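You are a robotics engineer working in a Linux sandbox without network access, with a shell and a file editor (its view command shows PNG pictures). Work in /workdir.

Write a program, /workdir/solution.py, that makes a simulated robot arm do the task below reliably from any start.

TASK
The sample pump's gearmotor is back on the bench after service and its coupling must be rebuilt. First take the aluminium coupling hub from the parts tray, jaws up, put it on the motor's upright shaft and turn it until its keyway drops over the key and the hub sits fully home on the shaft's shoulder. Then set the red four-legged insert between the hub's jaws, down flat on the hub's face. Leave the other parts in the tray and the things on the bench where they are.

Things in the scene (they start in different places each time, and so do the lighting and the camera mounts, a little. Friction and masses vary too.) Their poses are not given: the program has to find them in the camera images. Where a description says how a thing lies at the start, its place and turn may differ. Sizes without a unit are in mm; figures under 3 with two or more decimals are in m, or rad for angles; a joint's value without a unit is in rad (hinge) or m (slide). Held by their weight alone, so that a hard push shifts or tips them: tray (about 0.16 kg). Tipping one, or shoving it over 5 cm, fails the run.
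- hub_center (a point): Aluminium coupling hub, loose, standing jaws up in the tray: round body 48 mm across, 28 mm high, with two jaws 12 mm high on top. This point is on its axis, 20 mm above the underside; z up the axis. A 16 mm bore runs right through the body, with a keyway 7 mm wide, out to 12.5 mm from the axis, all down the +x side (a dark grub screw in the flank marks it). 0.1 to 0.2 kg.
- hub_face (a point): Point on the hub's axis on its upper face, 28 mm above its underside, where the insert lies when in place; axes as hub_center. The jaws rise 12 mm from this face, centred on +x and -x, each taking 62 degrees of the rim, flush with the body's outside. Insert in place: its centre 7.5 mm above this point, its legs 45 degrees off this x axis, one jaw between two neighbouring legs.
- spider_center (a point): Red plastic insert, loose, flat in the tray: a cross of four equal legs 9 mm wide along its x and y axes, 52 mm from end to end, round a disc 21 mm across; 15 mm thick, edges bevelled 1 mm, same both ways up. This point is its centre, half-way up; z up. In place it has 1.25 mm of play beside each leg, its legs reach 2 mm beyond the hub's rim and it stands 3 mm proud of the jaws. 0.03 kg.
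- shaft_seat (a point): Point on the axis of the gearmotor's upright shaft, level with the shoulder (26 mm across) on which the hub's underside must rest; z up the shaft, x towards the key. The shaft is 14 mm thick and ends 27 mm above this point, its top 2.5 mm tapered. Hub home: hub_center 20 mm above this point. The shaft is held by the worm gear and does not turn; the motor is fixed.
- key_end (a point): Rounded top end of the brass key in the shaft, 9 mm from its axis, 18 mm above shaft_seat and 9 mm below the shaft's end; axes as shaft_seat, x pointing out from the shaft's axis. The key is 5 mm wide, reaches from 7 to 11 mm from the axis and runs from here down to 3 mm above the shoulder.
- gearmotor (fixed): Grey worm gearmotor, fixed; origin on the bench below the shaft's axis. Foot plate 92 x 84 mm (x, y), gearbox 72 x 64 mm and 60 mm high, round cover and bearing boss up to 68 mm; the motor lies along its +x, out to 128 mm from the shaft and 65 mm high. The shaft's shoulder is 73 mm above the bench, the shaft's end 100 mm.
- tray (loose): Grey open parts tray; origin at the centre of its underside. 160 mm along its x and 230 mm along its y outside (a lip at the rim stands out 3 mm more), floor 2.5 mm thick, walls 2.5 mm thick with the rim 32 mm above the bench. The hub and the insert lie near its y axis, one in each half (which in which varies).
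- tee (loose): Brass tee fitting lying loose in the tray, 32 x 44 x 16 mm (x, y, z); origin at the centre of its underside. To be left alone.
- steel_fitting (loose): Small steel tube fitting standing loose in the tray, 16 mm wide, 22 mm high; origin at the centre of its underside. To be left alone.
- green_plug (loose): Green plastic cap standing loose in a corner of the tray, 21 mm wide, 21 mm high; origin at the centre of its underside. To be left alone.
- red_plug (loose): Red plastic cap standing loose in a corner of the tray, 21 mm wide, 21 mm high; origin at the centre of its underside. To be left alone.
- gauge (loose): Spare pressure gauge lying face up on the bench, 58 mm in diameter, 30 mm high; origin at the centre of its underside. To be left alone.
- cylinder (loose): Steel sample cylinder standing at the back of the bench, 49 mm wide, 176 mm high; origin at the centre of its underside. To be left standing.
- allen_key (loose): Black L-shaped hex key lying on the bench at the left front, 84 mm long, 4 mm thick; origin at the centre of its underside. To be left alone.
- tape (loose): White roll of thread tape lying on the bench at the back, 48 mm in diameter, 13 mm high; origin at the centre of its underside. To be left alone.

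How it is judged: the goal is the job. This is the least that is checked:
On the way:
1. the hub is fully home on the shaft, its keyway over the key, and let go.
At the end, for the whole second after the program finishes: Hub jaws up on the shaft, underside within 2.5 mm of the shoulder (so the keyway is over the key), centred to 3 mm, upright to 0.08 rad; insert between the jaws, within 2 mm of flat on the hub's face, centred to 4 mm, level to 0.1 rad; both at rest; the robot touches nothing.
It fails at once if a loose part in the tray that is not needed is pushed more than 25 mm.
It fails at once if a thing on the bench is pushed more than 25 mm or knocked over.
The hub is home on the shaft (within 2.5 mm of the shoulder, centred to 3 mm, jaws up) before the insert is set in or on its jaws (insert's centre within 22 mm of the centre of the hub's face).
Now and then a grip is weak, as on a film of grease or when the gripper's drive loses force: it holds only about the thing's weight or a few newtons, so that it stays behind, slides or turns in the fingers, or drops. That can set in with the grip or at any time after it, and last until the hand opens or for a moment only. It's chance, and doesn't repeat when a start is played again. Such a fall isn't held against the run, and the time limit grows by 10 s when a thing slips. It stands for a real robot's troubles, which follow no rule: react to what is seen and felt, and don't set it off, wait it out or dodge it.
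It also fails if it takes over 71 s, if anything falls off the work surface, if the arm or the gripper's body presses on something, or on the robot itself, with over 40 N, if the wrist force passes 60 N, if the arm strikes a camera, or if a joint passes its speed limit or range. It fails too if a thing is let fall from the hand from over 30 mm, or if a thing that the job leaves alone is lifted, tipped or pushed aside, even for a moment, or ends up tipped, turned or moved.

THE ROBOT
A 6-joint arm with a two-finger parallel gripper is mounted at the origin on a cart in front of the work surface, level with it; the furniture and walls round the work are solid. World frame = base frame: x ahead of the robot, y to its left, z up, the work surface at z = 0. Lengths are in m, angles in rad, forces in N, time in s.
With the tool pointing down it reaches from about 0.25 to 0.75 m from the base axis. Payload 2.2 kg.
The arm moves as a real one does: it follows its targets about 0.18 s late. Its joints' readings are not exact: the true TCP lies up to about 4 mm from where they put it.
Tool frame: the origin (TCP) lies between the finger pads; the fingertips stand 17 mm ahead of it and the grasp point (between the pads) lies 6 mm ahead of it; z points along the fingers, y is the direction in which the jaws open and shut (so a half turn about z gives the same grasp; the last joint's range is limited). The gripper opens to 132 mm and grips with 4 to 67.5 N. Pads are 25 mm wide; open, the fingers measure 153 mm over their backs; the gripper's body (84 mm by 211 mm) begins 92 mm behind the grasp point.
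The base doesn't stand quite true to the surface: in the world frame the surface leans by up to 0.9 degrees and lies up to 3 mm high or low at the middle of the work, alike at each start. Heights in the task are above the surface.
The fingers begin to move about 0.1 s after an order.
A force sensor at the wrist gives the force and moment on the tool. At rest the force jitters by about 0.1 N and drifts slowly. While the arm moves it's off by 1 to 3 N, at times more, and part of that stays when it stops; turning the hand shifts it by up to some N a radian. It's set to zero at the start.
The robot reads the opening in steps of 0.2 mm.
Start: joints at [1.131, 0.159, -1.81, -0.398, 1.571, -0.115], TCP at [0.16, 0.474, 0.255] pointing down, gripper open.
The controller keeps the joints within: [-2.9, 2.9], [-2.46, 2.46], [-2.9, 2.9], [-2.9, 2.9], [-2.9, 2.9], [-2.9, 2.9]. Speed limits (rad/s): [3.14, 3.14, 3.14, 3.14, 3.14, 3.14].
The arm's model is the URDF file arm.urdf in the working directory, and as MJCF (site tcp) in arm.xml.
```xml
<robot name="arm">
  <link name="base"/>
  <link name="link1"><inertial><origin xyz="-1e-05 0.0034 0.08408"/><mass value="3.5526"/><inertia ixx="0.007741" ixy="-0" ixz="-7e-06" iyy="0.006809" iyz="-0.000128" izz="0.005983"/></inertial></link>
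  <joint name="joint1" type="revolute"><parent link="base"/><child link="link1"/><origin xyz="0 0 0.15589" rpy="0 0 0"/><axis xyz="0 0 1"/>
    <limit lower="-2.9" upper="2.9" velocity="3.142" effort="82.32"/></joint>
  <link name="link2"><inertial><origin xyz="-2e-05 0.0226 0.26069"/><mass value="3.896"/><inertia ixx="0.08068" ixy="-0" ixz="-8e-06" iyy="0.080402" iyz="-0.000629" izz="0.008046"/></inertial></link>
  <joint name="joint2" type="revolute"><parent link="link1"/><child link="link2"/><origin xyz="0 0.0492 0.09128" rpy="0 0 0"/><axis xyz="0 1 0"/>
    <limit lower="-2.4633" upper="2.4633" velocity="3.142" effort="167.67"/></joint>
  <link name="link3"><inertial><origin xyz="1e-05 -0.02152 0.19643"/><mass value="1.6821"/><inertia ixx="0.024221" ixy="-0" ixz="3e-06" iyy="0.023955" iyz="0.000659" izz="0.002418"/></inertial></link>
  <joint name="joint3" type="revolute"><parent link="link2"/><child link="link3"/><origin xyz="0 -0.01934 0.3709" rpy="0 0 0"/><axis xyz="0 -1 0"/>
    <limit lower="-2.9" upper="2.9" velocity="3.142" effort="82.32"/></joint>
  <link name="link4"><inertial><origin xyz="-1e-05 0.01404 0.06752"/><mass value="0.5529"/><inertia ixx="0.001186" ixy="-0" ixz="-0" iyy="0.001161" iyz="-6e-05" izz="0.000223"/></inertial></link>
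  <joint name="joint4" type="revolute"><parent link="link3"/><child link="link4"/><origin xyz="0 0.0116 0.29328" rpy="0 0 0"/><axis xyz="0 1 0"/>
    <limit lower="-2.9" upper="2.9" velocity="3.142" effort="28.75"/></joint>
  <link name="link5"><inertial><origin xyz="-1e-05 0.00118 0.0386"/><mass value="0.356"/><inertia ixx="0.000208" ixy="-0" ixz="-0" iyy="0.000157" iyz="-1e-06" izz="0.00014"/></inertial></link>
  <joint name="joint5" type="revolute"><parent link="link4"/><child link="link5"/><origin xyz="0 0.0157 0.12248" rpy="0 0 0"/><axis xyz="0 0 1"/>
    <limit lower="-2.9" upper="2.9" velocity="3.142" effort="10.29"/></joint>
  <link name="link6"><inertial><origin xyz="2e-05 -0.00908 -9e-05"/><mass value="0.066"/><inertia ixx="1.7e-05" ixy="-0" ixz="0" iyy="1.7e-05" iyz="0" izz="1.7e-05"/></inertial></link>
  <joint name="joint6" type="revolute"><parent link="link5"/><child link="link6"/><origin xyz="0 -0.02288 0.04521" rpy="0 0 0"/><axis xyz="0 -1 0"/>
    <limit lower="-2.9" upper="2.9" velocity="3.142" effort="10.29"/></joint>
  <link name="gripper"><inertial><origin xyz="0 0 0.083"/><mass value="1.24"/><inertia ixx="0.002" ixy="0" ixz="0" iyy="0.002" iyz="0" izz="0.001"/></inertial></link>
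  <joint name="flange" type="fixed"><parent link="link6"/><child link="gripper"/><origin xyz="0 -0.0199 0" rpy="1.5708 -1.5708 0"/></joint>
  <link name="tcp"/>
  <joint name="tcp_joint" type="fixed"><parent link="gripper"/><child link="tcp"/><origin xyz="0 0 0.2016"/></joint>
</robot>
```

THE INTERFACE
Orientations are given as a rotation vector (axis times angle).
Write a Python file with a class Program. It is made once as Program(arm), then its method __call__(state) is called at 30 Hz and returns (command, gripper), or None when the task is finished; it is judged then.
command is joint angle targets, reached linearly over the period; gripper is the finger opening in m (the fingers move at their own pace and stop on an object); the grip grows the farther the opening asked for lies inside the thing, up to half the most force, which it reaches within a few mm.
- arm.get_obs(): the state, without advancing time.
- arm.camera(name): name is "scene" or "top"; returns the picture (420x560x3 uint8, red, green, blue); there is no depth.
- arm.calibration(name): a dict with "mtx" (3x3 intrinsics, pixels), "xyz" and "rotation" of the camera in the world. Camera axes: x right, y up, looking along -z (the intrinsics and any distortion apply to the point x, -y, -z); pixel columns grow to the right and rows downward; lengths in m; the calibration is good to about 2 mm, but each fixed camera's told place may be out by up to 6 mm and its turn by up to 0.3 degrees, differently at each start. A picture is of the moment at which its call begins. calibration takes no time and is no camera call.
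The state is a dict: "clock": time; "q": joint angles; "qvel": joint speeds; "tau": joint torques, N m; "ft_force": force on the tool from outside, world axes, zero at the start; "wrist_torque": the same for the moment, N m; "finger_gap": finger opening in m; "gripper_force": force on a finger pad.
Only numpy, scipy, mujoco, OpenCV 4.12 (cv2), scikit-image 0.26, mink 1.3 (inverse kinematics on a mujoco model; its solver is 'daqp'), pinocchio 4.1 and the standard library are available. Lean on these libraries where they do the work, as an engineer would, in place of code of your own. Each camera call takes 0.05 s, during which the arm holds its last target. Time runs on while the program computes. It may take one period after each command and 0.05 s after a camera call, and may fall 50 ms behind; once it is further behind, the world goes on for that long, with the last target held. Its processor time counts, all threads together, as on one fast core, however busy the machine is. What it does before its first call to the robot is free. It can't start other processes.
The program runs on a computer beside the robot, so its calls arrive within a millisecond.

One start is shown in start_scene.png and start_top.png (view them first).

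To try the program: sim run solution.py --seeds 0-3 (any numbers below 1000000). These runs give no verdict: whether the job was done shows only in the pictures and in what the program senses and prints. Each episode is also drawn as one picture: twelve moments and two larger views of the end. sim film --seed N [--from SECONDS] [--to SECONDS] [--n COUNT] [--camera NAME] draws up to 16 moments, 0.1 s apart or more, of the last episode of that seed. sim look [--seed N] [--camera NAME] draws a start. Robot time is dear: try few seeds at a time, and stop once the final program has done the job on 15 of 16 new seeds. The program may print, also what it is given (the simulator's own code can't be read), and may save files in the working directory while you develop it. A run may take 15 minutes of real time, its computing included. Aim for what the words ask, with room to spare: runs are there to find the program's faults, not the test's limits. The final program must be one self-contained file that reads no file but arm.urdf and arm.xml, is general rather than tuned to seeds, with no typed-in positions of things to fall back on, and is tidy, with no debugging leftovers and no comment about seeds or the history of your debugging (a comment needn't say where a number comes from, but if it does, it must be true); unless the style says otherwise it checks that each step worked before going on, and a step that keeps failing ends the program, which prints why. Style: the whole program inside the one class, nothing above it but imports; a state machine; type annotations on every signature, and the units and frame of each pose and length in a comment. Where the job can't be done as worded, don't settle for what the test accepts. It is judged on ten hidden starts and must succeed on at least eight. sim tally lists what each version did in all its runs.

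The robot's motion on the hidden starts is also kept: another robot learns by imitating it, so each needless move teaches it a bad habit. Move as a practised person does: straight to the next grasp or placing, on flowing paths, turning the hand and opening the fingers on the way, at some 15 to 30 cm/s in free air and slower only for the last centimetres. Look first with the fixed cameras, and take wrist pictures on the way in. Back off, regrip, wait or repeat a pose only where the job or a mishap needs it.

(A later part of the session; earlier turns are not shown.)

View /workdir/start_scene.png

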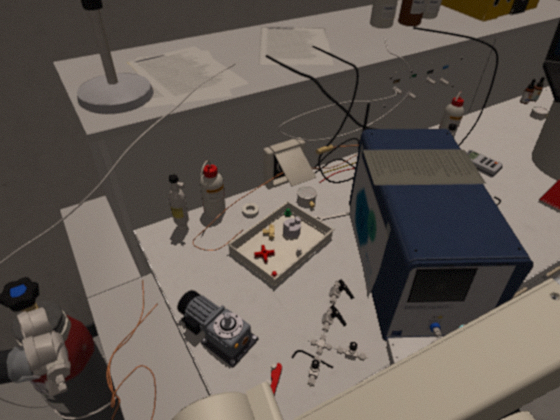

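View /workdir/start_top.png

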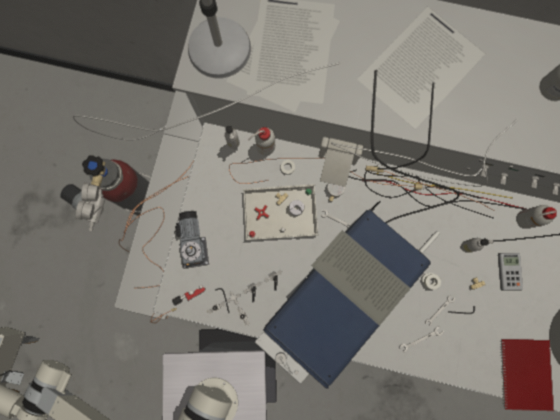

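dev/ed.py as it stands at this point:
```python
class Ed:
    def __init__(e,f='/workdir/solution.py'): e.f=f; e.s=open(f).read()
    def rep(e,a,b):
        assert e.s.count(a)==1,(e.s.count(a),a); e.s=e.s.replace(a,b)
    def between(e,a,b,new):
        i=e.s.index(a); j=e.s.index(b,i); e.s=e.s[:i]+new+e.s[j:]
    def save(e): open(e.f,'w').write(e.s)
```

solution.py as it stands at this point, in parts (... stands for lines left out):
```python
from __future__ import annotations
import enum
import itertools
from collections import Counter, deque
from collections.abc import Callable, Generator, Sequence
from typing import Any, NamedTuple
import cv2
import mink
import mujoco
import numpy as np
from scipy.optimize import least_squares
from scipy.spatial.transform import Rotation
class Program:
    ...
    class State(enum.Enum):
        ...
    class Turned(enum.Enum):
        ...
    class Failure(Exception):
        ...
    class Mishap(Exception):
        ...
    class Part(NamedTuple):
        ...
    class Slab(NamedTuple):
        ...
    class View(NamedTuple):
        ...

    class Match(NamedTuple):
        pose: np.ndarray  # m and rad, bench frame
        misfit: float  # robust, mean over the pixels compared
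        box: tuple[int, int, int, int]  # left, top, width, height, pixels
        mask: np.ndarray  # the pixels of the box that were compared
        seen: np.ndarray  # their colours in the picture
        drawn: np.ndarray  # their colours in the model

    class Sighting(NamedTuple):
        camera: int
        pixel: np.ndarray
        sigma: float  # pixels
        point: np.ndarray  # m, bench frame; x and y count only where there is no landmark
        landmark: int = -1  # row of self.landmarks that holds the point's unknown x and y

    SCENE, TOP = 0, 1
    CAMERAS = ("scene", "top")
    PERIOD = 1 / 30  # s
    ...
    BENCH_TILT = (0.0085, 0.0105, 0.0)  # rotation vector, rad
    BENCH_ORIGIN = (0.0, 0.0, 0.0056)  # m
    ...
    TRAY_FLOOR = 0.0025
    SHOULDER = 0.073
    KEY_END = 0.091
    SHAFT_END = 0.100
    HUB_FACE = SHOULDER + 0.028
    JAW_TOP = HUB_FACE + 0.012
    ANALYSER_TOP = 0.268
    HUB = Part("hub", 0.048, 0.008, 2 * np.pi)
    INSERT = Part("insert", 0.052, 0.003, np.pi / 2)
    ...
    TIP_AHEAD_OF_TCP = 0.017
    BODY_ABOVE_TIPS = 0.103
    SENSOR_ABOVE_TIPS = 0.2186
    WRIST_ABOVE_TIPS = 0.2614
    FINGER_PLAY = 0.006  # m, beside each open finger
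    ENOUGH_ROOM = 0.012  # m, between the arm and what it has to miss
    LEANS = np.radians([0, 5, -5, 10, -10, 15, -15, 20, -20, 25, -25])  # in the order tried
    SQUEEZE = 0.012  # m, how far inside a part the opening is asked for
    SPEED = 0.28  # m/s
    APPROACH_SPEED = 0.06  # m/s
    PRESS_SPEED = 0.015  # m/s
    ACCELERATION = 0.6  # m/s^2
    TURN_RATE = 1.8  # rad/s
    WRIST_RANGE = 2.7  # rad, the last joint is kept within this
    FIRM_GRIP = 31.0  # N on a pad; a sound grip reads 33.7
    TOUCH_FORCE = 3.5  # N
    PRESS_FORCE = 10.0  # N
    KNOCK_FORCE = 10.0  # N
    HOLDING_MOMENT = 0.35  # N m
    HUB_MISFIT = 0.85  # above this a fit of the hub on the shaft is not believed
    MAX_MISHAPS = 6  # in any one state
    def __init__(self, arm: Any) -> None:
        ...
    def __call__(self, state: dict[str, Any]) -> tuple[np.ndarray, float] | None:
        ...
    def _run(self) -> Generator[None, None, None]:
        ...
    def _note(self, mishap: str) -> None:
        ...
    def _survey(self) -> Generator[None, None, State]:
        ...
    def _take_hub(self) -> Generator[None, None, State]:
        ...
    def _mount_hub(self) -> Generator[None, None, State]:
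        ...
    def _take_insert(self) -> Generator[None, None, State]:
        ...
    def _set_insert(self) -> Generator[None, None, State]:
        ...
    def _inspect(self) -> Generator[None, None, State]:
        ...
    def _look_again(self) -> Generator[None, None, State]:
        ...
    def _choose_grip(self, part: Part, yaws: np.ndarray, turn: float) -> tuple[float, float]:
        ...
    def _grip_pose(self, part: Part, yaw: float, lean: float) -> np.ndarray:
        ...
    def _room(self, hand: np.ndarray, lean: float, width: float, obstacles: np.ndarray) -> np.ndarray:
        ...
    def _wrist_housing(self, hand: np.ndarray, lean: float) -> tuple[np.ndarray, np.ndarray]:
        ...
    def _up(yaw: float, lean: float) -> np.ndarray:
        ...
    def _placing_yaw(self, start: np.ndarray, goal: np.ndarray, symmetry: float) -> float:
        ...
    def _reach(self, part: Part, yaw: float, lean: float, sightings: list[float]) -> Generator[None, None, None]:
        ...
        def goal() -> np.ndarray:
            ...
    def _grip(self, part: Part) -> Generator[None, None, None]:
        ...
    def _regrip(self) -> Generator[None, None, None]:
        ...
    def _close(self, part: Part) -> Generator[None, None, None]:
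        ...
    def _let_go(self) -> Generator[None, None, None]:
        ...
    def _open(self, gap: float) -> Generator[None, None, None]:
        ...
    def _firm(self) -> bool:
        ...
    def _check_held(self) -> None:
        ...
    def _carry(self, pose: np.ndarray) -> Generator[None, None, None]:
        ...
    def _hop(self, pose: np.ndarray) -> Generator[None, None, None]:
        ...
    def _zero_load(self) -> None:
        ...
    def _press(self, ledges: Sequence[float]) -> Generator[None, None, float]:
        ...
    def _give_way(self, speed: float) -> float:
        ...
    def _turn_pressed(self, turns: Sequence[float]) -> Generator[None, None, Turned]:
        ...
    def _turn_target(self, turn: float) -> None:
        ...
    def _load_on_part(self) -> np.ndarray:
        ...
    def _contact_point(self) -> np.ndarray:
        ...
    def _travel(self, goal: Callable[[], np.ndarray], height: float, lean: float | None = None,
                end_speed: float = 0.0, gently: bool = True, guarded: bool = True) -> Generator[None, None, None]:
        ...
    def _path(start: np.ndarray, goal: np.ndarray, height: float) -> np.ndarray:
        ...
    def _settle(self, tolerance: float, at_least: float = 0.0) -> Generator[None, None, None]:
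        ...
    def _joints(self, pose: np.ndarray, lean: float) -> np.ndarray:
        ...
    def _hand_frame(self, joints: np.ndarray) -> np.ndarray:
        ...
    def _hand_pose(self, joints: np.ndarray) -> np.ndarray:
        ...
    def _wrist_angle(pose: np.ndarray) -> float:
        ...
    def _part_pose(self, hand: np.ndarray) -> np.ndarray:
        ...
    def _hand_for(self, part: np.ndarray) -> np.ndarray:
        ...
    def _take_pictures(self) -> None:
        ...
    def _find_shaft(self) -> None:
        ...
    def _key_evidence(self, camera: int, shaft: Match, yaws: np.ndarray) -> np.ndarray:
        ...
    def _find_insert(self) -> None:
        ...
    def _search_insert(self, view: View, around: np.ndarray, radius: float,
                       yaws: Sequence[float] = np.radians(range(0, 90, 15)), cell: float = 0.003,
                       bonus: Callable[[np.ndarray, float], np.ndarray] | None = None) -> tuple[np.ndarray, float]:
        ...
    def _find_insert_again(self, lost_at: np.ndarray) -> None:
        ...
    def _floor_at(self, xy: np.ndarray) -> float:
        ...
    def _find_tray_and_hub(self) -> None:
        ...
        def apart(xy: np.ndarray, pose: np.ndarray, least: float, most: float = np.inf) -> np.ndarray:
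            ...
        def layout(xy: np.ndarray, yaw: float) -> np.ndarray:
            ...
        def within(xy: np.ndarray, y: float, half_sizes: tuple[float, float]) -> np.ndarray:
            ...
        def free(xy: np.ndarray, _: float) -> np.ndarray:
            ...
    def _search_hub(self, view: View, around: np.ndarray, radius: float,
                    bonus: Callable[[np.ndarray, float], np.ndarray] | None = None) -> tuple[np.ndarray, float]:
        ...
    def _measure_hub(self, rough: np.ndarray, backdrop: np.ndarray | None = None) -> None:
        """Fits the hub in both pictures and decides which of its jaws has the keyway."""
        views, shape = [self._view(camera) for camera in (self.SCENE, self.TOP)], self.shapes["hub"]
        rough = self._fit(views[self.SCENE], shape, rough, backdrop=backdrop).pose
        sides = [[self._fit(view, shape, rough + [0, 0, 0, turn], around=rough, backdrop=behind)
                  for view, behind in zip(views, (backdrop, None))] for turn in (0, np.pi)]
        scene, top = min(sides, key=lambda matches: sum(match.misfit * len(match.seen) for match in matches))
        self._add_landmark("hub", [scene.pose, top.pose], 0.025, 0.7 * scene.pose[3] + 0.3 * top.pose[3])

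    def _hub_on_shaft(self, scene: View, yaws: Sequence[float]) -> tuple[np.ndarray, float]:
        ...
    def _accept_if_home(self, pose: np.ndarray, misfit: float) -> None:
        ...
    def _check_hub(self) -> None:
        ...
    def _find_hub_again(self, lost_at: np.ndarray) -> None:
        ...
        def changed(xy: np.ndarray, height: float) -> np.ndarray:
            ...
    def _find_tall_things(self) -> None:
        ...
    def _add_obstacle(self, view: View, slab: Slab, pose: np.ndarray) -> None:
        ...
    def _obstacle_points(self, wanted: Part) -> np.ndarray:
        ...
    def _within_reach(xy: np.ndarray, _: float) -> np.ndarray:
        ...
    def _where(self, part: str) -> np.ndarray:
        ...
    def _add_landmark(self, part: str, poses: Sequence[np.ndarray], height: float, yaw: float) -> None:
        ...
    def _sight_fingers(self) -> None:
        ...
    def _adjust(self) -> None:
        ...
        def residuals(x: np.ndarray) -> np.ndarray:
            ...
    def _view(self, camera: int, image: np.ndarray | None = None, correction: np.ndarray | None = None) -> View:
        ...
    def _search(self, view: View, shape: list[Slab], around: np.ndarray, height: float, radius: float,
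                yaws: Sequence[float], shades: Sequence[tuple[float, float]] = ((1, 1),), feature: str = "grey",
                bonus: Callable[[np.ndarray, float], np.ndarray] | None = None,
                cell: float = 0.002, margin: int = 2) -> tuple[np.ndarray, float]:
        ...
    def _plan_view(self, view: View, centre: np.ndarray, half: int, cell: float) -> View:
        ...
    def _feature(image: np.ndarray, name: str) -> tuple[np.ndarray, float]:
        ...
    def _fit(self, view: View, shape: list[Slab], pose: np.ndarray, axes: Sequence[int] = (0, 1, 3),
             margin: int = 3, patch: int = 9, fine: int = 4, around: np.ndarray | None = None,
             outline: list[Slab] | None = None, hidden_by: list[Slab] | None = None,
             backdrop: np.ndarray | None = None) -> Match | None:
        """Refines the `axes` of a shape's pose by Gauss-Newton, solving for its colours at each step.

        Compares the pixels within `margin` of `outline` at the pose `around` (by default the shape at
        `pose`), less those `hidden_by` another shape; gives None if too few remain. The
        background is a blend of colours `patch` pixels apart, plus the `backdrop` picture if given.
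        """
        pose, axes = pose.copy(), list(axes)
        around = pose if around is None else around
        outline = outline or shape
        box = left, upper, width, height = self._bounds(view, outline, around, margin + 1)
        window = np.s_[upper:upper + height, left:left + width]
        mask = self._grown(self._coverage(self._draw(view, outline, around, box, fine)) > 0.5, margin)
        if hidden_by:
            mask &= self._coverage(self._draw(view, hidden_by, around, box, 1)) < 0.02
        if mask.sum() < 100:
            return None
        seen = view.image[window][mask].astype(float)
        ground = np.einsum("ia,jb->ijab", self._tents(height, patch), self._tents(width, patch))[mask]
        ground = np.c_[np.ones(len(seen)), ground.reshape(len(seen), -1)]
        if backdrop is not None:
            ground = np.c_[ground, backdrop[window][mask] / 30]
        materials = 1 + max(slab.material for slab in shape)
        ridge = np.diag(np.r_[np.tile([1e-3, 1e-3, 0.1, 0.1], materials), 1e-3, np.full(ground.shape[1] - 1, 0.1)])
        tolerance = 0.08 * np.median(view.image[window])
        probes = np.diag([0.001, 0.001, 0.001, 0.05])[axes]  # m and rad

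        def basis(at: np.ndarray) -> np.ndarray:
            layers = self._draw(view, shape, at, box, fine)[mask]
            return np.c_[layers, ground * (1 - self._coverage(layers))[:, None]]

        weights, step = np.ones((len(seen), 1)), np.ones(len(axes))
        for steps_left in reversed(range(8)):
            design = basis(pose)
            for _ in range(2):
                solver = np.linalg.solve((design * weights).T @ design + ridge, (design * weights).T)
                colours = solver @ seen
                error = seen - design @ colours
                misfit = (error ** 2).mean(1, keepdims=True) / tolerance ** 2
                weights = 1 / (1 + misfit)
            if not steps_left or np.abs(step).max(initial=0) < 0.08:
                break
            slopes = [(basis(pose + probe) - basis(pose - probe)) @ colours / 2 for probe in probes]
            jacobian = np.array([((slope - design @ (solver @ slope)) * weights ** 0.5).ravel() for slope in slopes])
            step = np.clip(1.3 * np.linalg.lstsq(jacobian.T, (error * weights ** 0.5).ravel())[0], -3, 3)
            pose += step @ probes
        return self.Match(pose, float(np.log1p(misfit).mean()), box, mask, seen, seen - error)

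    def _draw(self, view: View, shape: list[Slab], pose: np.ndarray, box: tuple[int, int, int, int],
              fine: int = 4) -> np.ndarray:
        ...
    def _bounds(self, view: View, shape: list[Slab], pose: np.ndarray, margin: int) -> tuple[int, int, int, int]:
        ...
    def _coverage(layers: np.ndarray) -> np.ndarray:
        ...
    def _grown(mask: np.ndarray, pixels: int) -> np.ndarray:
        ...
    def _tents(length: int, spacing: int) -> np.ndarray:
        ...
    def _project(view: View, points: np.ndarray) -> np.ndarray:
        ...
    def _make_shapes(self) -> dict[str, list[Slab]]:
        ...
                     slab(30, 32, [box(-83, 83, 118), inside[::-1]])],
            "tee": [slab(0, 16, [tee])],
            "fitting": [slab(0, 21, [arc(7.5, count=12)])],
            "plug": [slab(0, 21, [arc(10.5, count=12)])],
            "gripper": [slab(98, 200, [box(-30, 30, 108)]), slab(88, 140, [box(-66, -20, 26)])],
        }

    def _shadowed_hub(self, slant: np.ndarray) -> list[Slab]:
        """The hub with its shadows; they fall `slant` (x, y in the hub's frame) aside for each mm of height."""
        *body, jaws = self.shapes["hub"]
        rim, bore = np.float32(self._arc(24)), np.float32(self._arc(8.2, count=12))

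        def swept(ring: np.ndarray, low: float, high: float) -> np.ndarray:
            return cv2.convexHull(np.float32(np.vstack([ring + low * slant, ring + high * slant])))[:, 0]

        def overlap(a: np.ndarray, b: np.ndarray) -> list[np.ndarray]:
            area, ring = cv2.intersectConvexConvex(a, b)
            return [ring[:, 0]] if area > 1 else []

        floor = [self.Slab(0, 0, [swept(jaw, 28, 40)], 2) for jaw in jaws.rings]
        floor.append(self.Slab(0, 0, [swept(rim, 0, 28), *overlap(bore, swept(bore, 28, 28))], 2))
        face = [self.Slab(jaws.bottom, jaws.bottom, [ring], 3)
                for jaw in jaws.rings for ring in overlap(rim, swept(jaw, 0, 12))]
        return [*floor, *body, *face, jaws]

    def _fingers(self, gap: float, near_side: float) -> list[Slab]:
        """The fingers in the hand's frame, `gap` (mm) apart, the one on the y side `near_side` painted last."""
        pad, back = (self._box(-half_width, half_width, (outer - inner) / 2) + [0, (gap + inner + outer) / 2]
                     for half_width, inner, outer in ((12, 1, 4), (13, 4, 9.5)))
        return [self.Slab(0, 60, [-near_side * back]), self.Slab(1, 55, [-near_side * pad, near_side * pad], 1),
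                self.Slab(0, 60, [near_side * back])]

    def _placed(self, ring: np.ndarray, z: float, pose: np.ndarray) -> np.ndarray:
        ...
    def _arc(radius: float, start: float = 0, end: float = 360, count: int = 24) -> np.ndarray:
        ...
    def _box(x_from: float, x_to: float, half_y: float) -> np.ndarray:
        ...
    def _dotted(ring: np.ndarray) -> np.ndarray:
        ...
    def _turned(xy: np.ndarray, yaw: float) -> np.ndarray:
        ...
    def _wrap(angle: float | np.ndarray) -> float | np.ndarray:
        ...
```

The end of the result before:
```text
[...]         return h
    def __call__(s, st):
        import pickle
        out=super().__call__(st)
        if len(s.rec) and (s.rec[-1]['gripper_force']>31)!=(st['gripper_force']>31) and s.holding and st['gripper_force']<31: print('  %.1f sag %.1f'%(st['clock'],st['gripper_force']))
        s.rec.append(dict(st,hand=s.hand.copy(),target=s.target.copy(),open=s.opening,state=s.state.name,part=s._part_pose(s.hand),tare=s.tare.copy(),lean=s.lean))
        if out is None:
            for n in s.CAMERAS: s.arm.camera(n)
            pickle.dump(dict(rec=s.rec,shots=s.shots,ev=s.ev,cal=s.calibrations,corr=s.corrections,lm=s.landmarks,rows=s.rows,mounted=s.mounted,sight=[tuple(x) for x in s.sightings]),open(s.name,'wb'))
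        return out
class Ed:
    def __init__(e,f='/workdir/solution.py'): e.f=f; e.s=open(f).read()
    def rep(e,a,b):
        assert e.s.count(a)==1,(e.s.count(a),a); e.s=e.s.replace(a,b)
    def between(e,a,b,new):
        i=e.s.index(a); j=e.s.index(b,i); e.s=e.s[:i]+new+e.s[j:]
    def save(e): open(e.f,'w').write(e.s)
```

```bash
cd /workdir && cat dev/t_sight.py dev/t_survey.py dev/t_mounted.py dev/common.py; sim tally
```

View /workdir/start_scene.png

View /workdir/start_top.png

```text
import sys; sys.path[:0]=['dev','.']
from t_mounted import *
T=[]
for f in sorted(glob.glob(sys.argv[1])):
    R=pickle.load(open(f,'rb')); P=restore(R); v0=P._view(0); row=[]; print(f)
    for n,o,im,corr in [s for s in R['shots'][2:] if s[0]=='scene'][:4]:
        sc=P._view(0,im.astype(np.float32),corr[0]); fr=P._hand_frame(o['q']); v=P.View(sc.image,sc.matrix@fr,(sc.eye-fr[:3,3])@fr[:3,:3])
        sh=P._fingers(1000*o['finger_gap'],np.copysign(1,v.eye[1])); m=P._fit(v,sh,np.zeros(4),axes=(0,1),patch=14,outline=[s._replace(top=36) for s in sh],hidden_by=P.shapes['gripper'],backdrop=P.pictures[0])
        if m is None: print('   none'); row.append(np.zeros((200,400,3),np.uint8)); continue
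        print('  ',fr[:3,3],'n',len(m.seen),'misfit %.2f'%m.misfit,'step',m.pose[:2]*1e3,'resid px',P._project(v0,fr[:3,3])-P._project(v,m.pose[:3]),'|qv|',abs(o['qvel'][:4]).max().round(2))
        u,w,a,b=m.box; im=v.image[w:w+b,u:u+a]; pr=im*0; pr[m.mask]=m.drawn; g=255/im.max()
        row.append(np.hstack([cv2.resize(np.clip(x*g,0,255).astype(np.uint8),(200,200),interpolation=cv2.INTER_CUBIC) for x in(im,pr)]))
    T.append(np.hstack(row))
cv2.imwrite('/tmp/b.png',np.vstack(T)[...,::-1])
import sys,time; sys.path[:0]=['dev','.']
from common import *
import solution
np.set_printoptions(precision=1,suppress=True,linewidth=200)
class Arm:
    def __init__(s,d): s.d=d
    def get_obs(s): return s.d['st']
    def camera(s,n): return s.d[n][0]
    def calibration(s,n): return s.d[n+'_cal']
T=[]
for i,d in enumerate(load()):
    P=solution.Program(Arm(d)); sc=[]; o=P._search
    def srch(*a,**k):
        r=o(*a,**k); sc.append(r[1]); return r
    P._search=srch
    t=time.process_time(); next(P._survey()); t=time.process_time()-t
    W=P._where; t1=time.process_time(); y,l=P._choose_grip(P.HUB,np.radians(np.arange(-180,180,10)),W('shaft')[3]-W('hub')[3]); t1=time.process_time()-t1
    P.mounted=W('shaft')+[0,0,.073,0]; P.target=np.r_[W('shaft')[:3],y+P._wrap(W('shaft')[3]-W('hub')[3])]
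    y2,l2=P._choose_grip(P.INSERT,P._wrap(W('insert')[3]+np.arange(4)*np.pi/2),W('shaft')[3]+np.pi/4-W('insert')[3])
    rooms=[P._room(P._grip_pose(p,a,b),b,p.width,P._obstacle_points(p)) for p,a,b in((P.HUB,y,l),(P.INSERT,y2,l2))]
    hs=[]
    for p in (P.HUB,P.INSERT):
        ob=P._obstacle_points(p); ob=ob[ob[:,2]>.2]; hs.append(P._room(P._grip_pose(p,-1,0),0,p.width,ob))
    ob=P._obstacle_points(P.HUB); ob=ob[ob[:,2]>.2]
    print(i,f'{t:.2f}+{t1:.2f}s',f'ins {sc[3]:.2f} hub {sc[9]:.2f}','grips',np.degrees([y,l,y2,l2]),'room',np.array(rooms)*1e3,'upright',np.array(hs)*1e3,'corner',ob[ob[:,1].argmax()][:2]*1e3,ob[ob[:,0].argmax()][:2]*1e3)
    v=P._view(1); pv=P._plan_view(v,np.r_[.54,-.14,.02],190,.0014); im=np.clip(pv.image*1.2,0,255).astype(np.uint8).copy()
    px=lambda p:P._project(pv,np.c_[p[:,:2],np.full(len(p),.02)]).round().astype(np.int32)
    for p in px(P._obstacle_points(P.INSERT)): cv2.circle(im,p,0,(0,0,255))
    for n,yy,w in(('hub',y,48),('insert',y2,52)):
        po=np.r_[W(n)[:3],yy]
        for r in (P._box(-13,13,5.5)+[0,w/2+11],P._box(-13,13,5.5)-[0,w/2+11],P._box(-59,27,106)): cv2.polylines(im,[px(P._placed(r,0,po))],True,(0,160,0) if n=='hub' else (255,0,255))
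    T.append(im)
T+=[T[0]*0]*(-len(T)%5)
for k in range(0,len(T),20): cv2.imwrite(f'/tmp/a{k//20}.png',np.vstack([np.hstack(T[i:i+5]) for i in range(k,min(k+20,len(T)),5)])[...,::-1])
import sys; sys.path[:0]=['dev','.']
from common import *
import solution
np.set_printoptions(precision=2,suppress=True,linewidth=200)
def restore(R):
    class Arm:
        def get_obs(s): return R['rec'][0]
        def calibration(s,n): return R['cal'][n=='top']
    P=solution.Program(Arm()); P.corrections=R['corr']; P.landmarks=R['lm']; P.rows=R['rows']; P.mounted=R['mounted']
    P.pictures=[s[2].astype(np.float32) for s in R['shots'][:2]]; P.first_picture=P.pictures[0]; return P
if __name__=='__main__':
  T=[]
  for f in sorted(glob.glob(sys.argv[1])):
    R=pickle.load(open(f,'rb')); P=restore(R); st=lambda t:[l for l in R['rec'] if l['clock']<=t+1e-6 or l is R['rec'][0]][-1]['state']
    sh=[s for s in R['shots'] if s[0]=='scene']; chk=[s for s in sh if st(s[1]['clock'])=='TAKE_INSERT']; fin=sh[-2:-1]
    if not chk or not fin: continue
    v=P._view(0,chk[0][2].astype(np.float32)); ax=P._where('shaft')
    sc=[P._search_hub(v,ax+[0,0,z,0],.003)[1] for z in (.073,.082,.091,.1)]; bare=[P._search_hub(P._view(0),ax+[0,0,z,0],.003)[1] for z in (.073,.082,.091,.1)]
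    M=[P._fit(v,P.shapes['hub'],R['mounted']+[0,0,z,0],backdrop=P.first_picture) for z in (0,.018,.027)]; m=M[0]
    v2=P._view(0,fin[0][2].astype(np.float32)); seat=R['mounted']+[0,0,.028,np.pi/4]; p,s=P._search_insert(v2,seat,.015,[seat[3]],cell=.001)
    print(f[-13:],'ncc',np.array(sc),'bare',np.array(bare),'fit',np.array([x.cost/len(x.seen) for x in M]),((m.pose-R['mounted'])[:2]*1e3),np.degrees(m.pose[3]-R['mounted'][3]).round(1),'| insert',round(s,2),(p-seat)[:2]*1e3)
    u,w=P._project(v,ax[:3]+[0,0,.095]).round().astype(int)
    T.append(np.hstack([cv2.resize(np.clip(x.image[w-30:w+30,u-30:u+30]*1.3,0,255).astype(np.uint8),(300,300),interpolation=cv2.INTER_CUBIC) for x in (v,v2)]))
  T+=[T[0]*0]*(-len(T)%3)
  cv2.imwrite('/tmp/a.png',np.vstack([np.hstack(T[i:i+3]) for i in range(0,len(T),3)])[...,::-1])
import numpy as np, pickle, glob, cv2
from scipy.spatial.transform import Rotation as Rot
def load():
    return [pickle.load(open(f,'rb')) for f in sorted(glob.glob('/workdir/data/g_*.pkl'))]
def proj(cal,P):
    R=Rot.from_rotvec(cal['rotation']).as_matrix()
    c=(np.asarray(P)-cal['xyz'])@R*[1,-1,-1]
    u=c@cal['mtx'].T
    return u[...,:2]/u[...,2:]
def ortho(im,cal,x0,x1,y0,y1,z,res):
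    xs=np.arange(x1,x0,-res); ys=np.arange(y1,y0,-res)
    X,Y=np.meshgrid(xs,ys,indexing='ij')
    uv=proj(cal,np.stack([X,Y,np.full_like(X,z)],-1)).astype(np.float32)
    return cv2.remap(im,uv[...,0],uv[...,1],cv2.INTER_CUBIC)
def ray(cal,uv):
    R=Rot.from_rotvec(cal['rotation']).as_matrix()
    v=np.linalg.solve(cal['mtx'],np.r_[uv,1])*[1,-1,-1]
    v=R@v; return v/np.linalg.norm(v)
def tri(cals,uvs):
    A=np.zeros((3,3));b=np.zeros(3)
    for c,u in zip(cals,uvs):
        r=ray(c,u);M=np.eye(3)-np.outer(r,r);A+=M;b+=M@c['xyz']
    p=np.linalg.solve(A,b)
    return p,[np.linalg.norm(np.cross(ray(c,u),p-c['xyz'])) for c,u in zip(cals,uvs)]
def plot(t,rows,fn,W=1600,H=170):
    cols=[(200,0,0),(0,140,0),(0,0,220),(0,150,200),(180,0,180),(80,80,80)]
    ims=[]; t=np.asarray(t)
    for name,Y in rows:
        Y=np.asarray(Y,float).reshape(len(t),-1); im=np.full((H,W,3),255,np.uint8)
        lo,hi=np.nanmin(Y),np.nanmax(Y); hi+=1e-9
        X=(t-t[0])/(t[-1]-t[0])*(W-1)
        for s in np.arange(np.ceil(t[0]),t[-1]):
            x=int((s-t[0])/(t[-1]-t[0])*(W-1)); cv2.line(im,(x,0),(x,H),(225,225,225)); cv2.putText(im,f'{s:.0f}',(x+2,H-4),0,.4,(0,0,0))
        if lo<0<hi: y=int((hi)/(hi-lo)*(H-11)+5); cv2.line(im,(0,y),(W,y),(200,200,200))
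        for k in range(Y.shape[1]):
            cv2.polylines(im,[np.c_[X,(hi-Y[:,k])/(hi-lo)*(H-11)+5].astype(np.int32)],False,cols[k%6],1,cv2.LINE_AA)
        cv2.putText(im,f'{name} [{lo:.3f},{hi:.3f}]',(5,14),0,.5,(0,0,0)); im[-1]=0; ims.append(im)
    cv2.imwrite(fn,np.vstack(ims))
version 1, dev/grab.py: 4 runs, on seeds 0-3; peak wrist force 0 N, highest fall 0 mm, largest shift of a thing to be left alone 0 mm
version 2, dev/grab.py: 16 runs, on seeds 4-19; peak wrist force 0 N, highest fall 0 mm, largest shift of a thing to be left alone 0 mm
version 3, dev/ex1.py: 1 runs, on seeds 7; peak wrist force 13 N, highest fall 0 mm, largest shift of a thing to be left alone 0 mm
version 4, dev/ex2.py: 4 runs, on seeds 8-11; peak wrist force 42 N, highest fall 0 mm, largest shift of a thing to be left alone 1 mm
version 5, dev/w.py: 2 runs, on seeds 4-5; peak wrist force 16 N, highest fall 0 mm, largest shift of a thing to be left alone 0 mm
version 6, dev/w.py: 4 runs, on seeds 8-11; peak wrist force 22 N, highest fall 0 mm, largest shift of a thing to be left alone 0 mm
version 7, dev/w.py: 4 runs, on seeds 0-1,9-10; peak wrist force 17 N, highest fall 0 mm, largest shift of a thing to be left alone 0 mm
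version 8, dev/w.py: 4 runs, on seeds 12-15; peak wrist force 17 N, highest fall 0 mm, largest shift of a thing to be left alone 0 mm
The program as it stands hasn't run.
```

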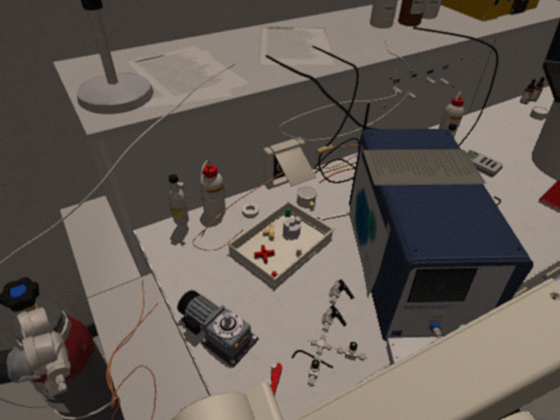

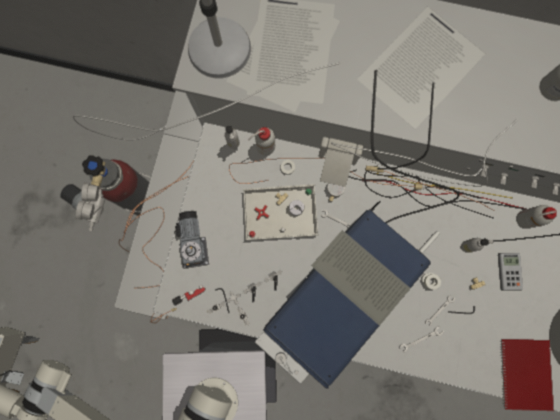

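```bash
cd /workdir && cat > /tmp/e.py <<'EOF'
import sys; sys.path.insert(0,'dev')
from ed import Ed
e=Ed()
e.between("    def _shadowed_hub(","    def _fingers(","")
e.rep("""        sides = [[self._fit(view, shape, rough + [0, 0, 0, turn], around=rough, backdrop=behind)
""","""        sides = [[self._fit(view, shape, rough + [0, 0, 0, turn], margin=2, patch=6, around=rough, backdrop=behind)
""")
e.rep("""        drawn: np.ndarray  # their colours in the model
""","""        drawn: np.ndarray  # their colours in the model
        covariance: np.ndarray  # of the fitted axes, m and rad
""")
e.rep("""        weights, step = np.ones((len(seen), 1)), np.ones(len(axes))
""","""        weights, step, jacobian = np.ones((len(seen), 1)), np.ones(len(axes)), np.zeros((0, 0))
""")
e.rep("""        return self.Match(pose, float(np.log1p(misfit).mean()), box, mask, seen, seen - error)""",
"""        covariance = np.linalg.pinv(jacobian @ jacobian.T) * (weights * error ** 2).mean() * (probes @ probes.T)
        return self.Match(pose, float(np.log1p(misfit).mean()), box, mask, seen, seen - error, covariance)""")
e.save()
EOF
python /tmp/e.py
cat > dev/t_sight2.py <<'EOF'
import sys; sys.path[:0]=['dev','.']
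from t_mounted import *
def occl(P,name):
    S,b=P.Slab,P._box
    return {'old':P.shapes['gripper'],
     'a':[S(103,200,[b(-42,42,106)])],
     'b':[S(103,200,[b(-25,25,100)]),S(100,140,[b(-60,-20,24)])],
     'c':[S(103,200,[b(-30,30,106)]),S(95,140,[b(-62,-20,24)])],
     'none':None}[name]
T=[]
for f in sorted(glob.glob(sys.argv[1])):
    R=pickle.load(open(f,'rb')); P=restore(R); v0=P._view(0); row=[]; print(f)
    for n,o,im,corr in [s for s in R['shots'][2:] if s[0]=='scene'][:4]:
        sc=P._view(0,im.astype(np.float32),corr[0]); fr=P._hand_frame(o['q']); v=P.View(sc.image,sc.matrix@fr,(sc.eye-fr[:3,3])@fr[:3,:3])
        sh=P._fingers(1000*o['finger_gap'],np.copysign(1,v.eye[1])); oc=occl(P,sys.argv[2]); m=P._fit(v,sh,np.zeros(4),axes=(0,1),patch=14,outline=[s._replace(top=36) for s in sh],hidden_by=oc,backdrop=P.pictures[0])
        u,w=P._project(v,np.array([0,0,.07])).round().astype(int); K=5; H=50
        u=np.clip(u,H,560-H); w=np.clip(w,H,420-H)
        crop=cv2.resize(np.clip(im[w-H:w+H,u-H:u+H]*1.5,0,255).astype(np.uint8),None,fx=K,fy=K,interpolation=cv2.INTER_CUBIC)
        for s in (oc or [])+sh:
            for z in (s.bottom,s.top):
              for r in s.rings: cv2.polylines(crop,[((P._project(v,P._placed(r,z,np.zeros(4)))-[u-H-.5,w-H-.5])*K).astype(np.int32)],True,(255,0,0) if s.bottom>80 else (0,255,0))
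        row.append(crop)
        if m is None: print('   none'); continue
        A=np.array([P._project(v,d)-P._project(v,np.zeros(3)) for d in np.eye(3)[:2]*1e-3]).T*1e3
        print('  ',fr[:3,3],'n',len(m.seen),'misfit %.2f'%m.misfit,'resid px',P._project(v0,fr[:3,3])-P._project(v,m.pose[:3]),'sig px*10',10*np.sqrt(np.diag(A@m.covariance@A.T)))
    T.append(np.hstack(row))
cv2.imwrite('/tmp/b.png',np.vstack(T[:4])[...,::-1])
EOF
OMP_NUM_THREADS=1 python dev/t_sight2.py 'data/run_*' old
```

View /tmp/b.png

```text
data/run_a_0.09388.pkl
   [0.41 0.01 0.17] n 258 misfit 0.70 resid px [-0.41 -0.78] sig px*10 [0.23 0.17]
   [ 0.47 -0.1   0.16] n 370 misfit 0.20 resid px [ 0.02 -0.16] sig px*10 [0.18 0.15]
   [ 0.54 -0.22  0.14] n 403 misfit 0.26 resid px [0.06 0.07] sig px*10 [0.14 0.14]
   [ 0.56 -0.26  0.08] n 366 misfit 0.41 resid px [0.08 0.3 ] sig px*10 [0.11 0.11]
data/run_a_0.09849.pkl
   none
   none
   [ 0.54 -0.07  0.14] n 107 misfit 0.96 resid px [-0.65  0.33] sig px*10 [0.37 0.48]
   none
data/run_b_0.07222.pkl
   [0.41 0.1  0.18] n 205 misfit 0.38 resid px [ 0.57 -0.14] sig px*10 [0.3  0.17]
   [0.47 0.   0.16] n 313 misfit 0.24 resid px [0.19 0.17] sig px*10 [0.43 0.35]
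   [ 0.55 -0.13  0.14] n 372 misfit 0.18 resid px [0.1  0.43] sig px*10 [0.13 0.11]
   [ 0.57 -0.16  0.08] n 318 misfit 0.71 resid px [-0.19  0.59] sig px*10 [0.23 0.23]
data/run_b_0.07440.pkl
   [0.4  0.13 0.18] n 229 misfit 0.33 resid px [-0.07 -0.33] sig px*10 [0.38 0.3 ]
   [0.47 0.02 0.16] n 338 misfit 0.25 resid px [-0.03 -0.24] sig px*10 [0.23 0.21]
   [ 0.57 -0.1   0.14] n 384 misfit 0.42 resid px [0.12 0.13] sig px*10 [0.15 0.18]
   [ 0.59 -0.13  0.08] n 329 misfit 0.38 resid px [0.  0.7] sig px*10 [0.18 0.2 ]
data/run_c_0.07380.pkl
   none
   [ 0.47 -0.01  0.17] n 166 misfit 0.27 resid px [-0.02 -0.13] sig px*10 [0.34 0.28]
   [ 0.55 -0.14  0.14] n 335 misfit 0.31 resid px [0.   0.17] sig px*10 [0.2  0.12]
   [ 0.57 -0.17  0.08] n 264 misfit 0.28 resid px [ 0.05 -0.02] sig px*10 [0.52 0.29]
data/run_c_0.08351.pkl
   [0.36 0.07 0.18] n 379 misfit 0.19 resid px [ 0.05 -0.02] sig px*10 [0.17 0.14]
   [ 0.42 -0.04  0.17] n 561 misfit 0.18 resid px [-0.2  -0.39] sig px*10 [0.18 0.12]
   [ 0.49 -0.18  0.14] n 582 misfit 0.15 resid px [0.03 0.08] sig px*10 [0.17 0.11]
   [ 0.51 -0.22  0.08] n 511 misfit 0.19 resid px [0.14 0.36] sig px*10 [0.12 0.08]
data/run_c_0.08697.pkl
   [0.39 0.03 0.18] n 406 misfit 0.48 resid px [-0.07 -0.01] sig px*10 [0.17 0.11]
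   [ 0.44 -0.07  0.17] n 573 misfit 0.75 resid px [0.12 0.16] sig px*10 [0.21 0.13]
   [ 0.51 -0.21  0.14] n 583 misfit 0.55 resid px [0.07 0.01] sig px*10 [0.25 0.13]
   [ 0.53 -0.25  0.08] n 508 misfit 0.68 resid px [ 0.09 -0.12] sig px*10 [0.75 0.42]
data/run_c_0.10315.pkl
   [0.36 0.16 0.19] n 249 misfit 0.18 resid px [-0.04 -0.04] sig px*10 [0.23 0.22]
   [0.42 0.06 0.17] n 348 misfit 0.29 resid px [-0.13 -0.11] sig px*10 [0.14 0.24]
   [ 0.5  -0.06  0.14] n 373 misfit 0.20 resid px [0.09 0.09] sig px*10 [0.1  0.19]
   [ 0.52 -0.1   0.08] n 332 misfit 0.16 resid px [0.12 0.1 ] sig px*10 [0.09 0.14]
data/run_d_0.06837.pkl
   [0.41 0.13 0.18] n 337 misfit 0.13 resid px [-0.05 -0.14] sig px*10 [0.15 0.14]
   [0.48 0.02 0.17] n 422 misfit 0.24 resid px [ 0.   -0.32] sig px*10 [0.11 0.2 ]
   [ 0.57 -0.1   0.14] n 398 misfit 0.13 resid px [0.05 0.05] sig px*10 [0.06 0.15]
   [ 0.59 -0.13  0.08] n 359 misfit 0.16 resid px [-0.01  1.36] sig px*10 [0.09 0.16]
data/run_d_0.09143.pkl
   [0.43 0.   0.18] n 283 misfit 0.31 resid px [-0.01 -0.25] sig px*10 [0.14 0.12]
   [ 0.48 -0.1   0.16] n 433 misfit 0.25 resid px [-0.01  0.04] sig px*10 [0.12 0.08]
   [ 0.56 -0.23  0.14] n 488 misfit 0.43 resid px [0.02 0.29] sig px*10 [0.12 0.09]
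   [ 0.58 -0.27  0.08] n 412 misfit 0.60 resid px [0.1  0.46] sig px*10 [0.13 0.09]
data/run_d_0.09256.pkl
   [0.37 0.16 0.18] n 303 misfit 0.36 resid px [-1.03  0.57] sig px*10 [0.86 1.03]
   [0.44 0.06 0.17] n 393 misfit 0.27 resid px [ 0.41 -0.96] sig px*10 [0.15 0.23]
   [ 0.52 -0.07  0.14] n 381 misfit 0.13 resid px [ 0.13 -0.1 ] sig px*10 [0.14 0.16]
   [ 0.54 -0.1   0.08] n 340 misfit 0.24 resid px [0.12 0.06] sig px*10 [0.15 0.19]
data/run_d_0.10335.pkl
   [0.37 0.13 0.18] n 128 misfit 1.56 resid px [-0.43 -0.38] sig px*10 [0.52 0.45]
   [0.43 0.03 0.17] n 287 misfit 0.29 resid px [-0.01 -0.24] sig px*10 [0.14 0.12]
   [ 0.51 -0.1   0.14] n 360 misfit 0.16 resid px [0.04 0.08] sig px*10 [0.11 0.1 ]
   [ 0.53 -0.14  0.08] n 313 misfit 0.49 resid px [-0.02  0.2 ] sig px*10 [0.16 0.17]
```

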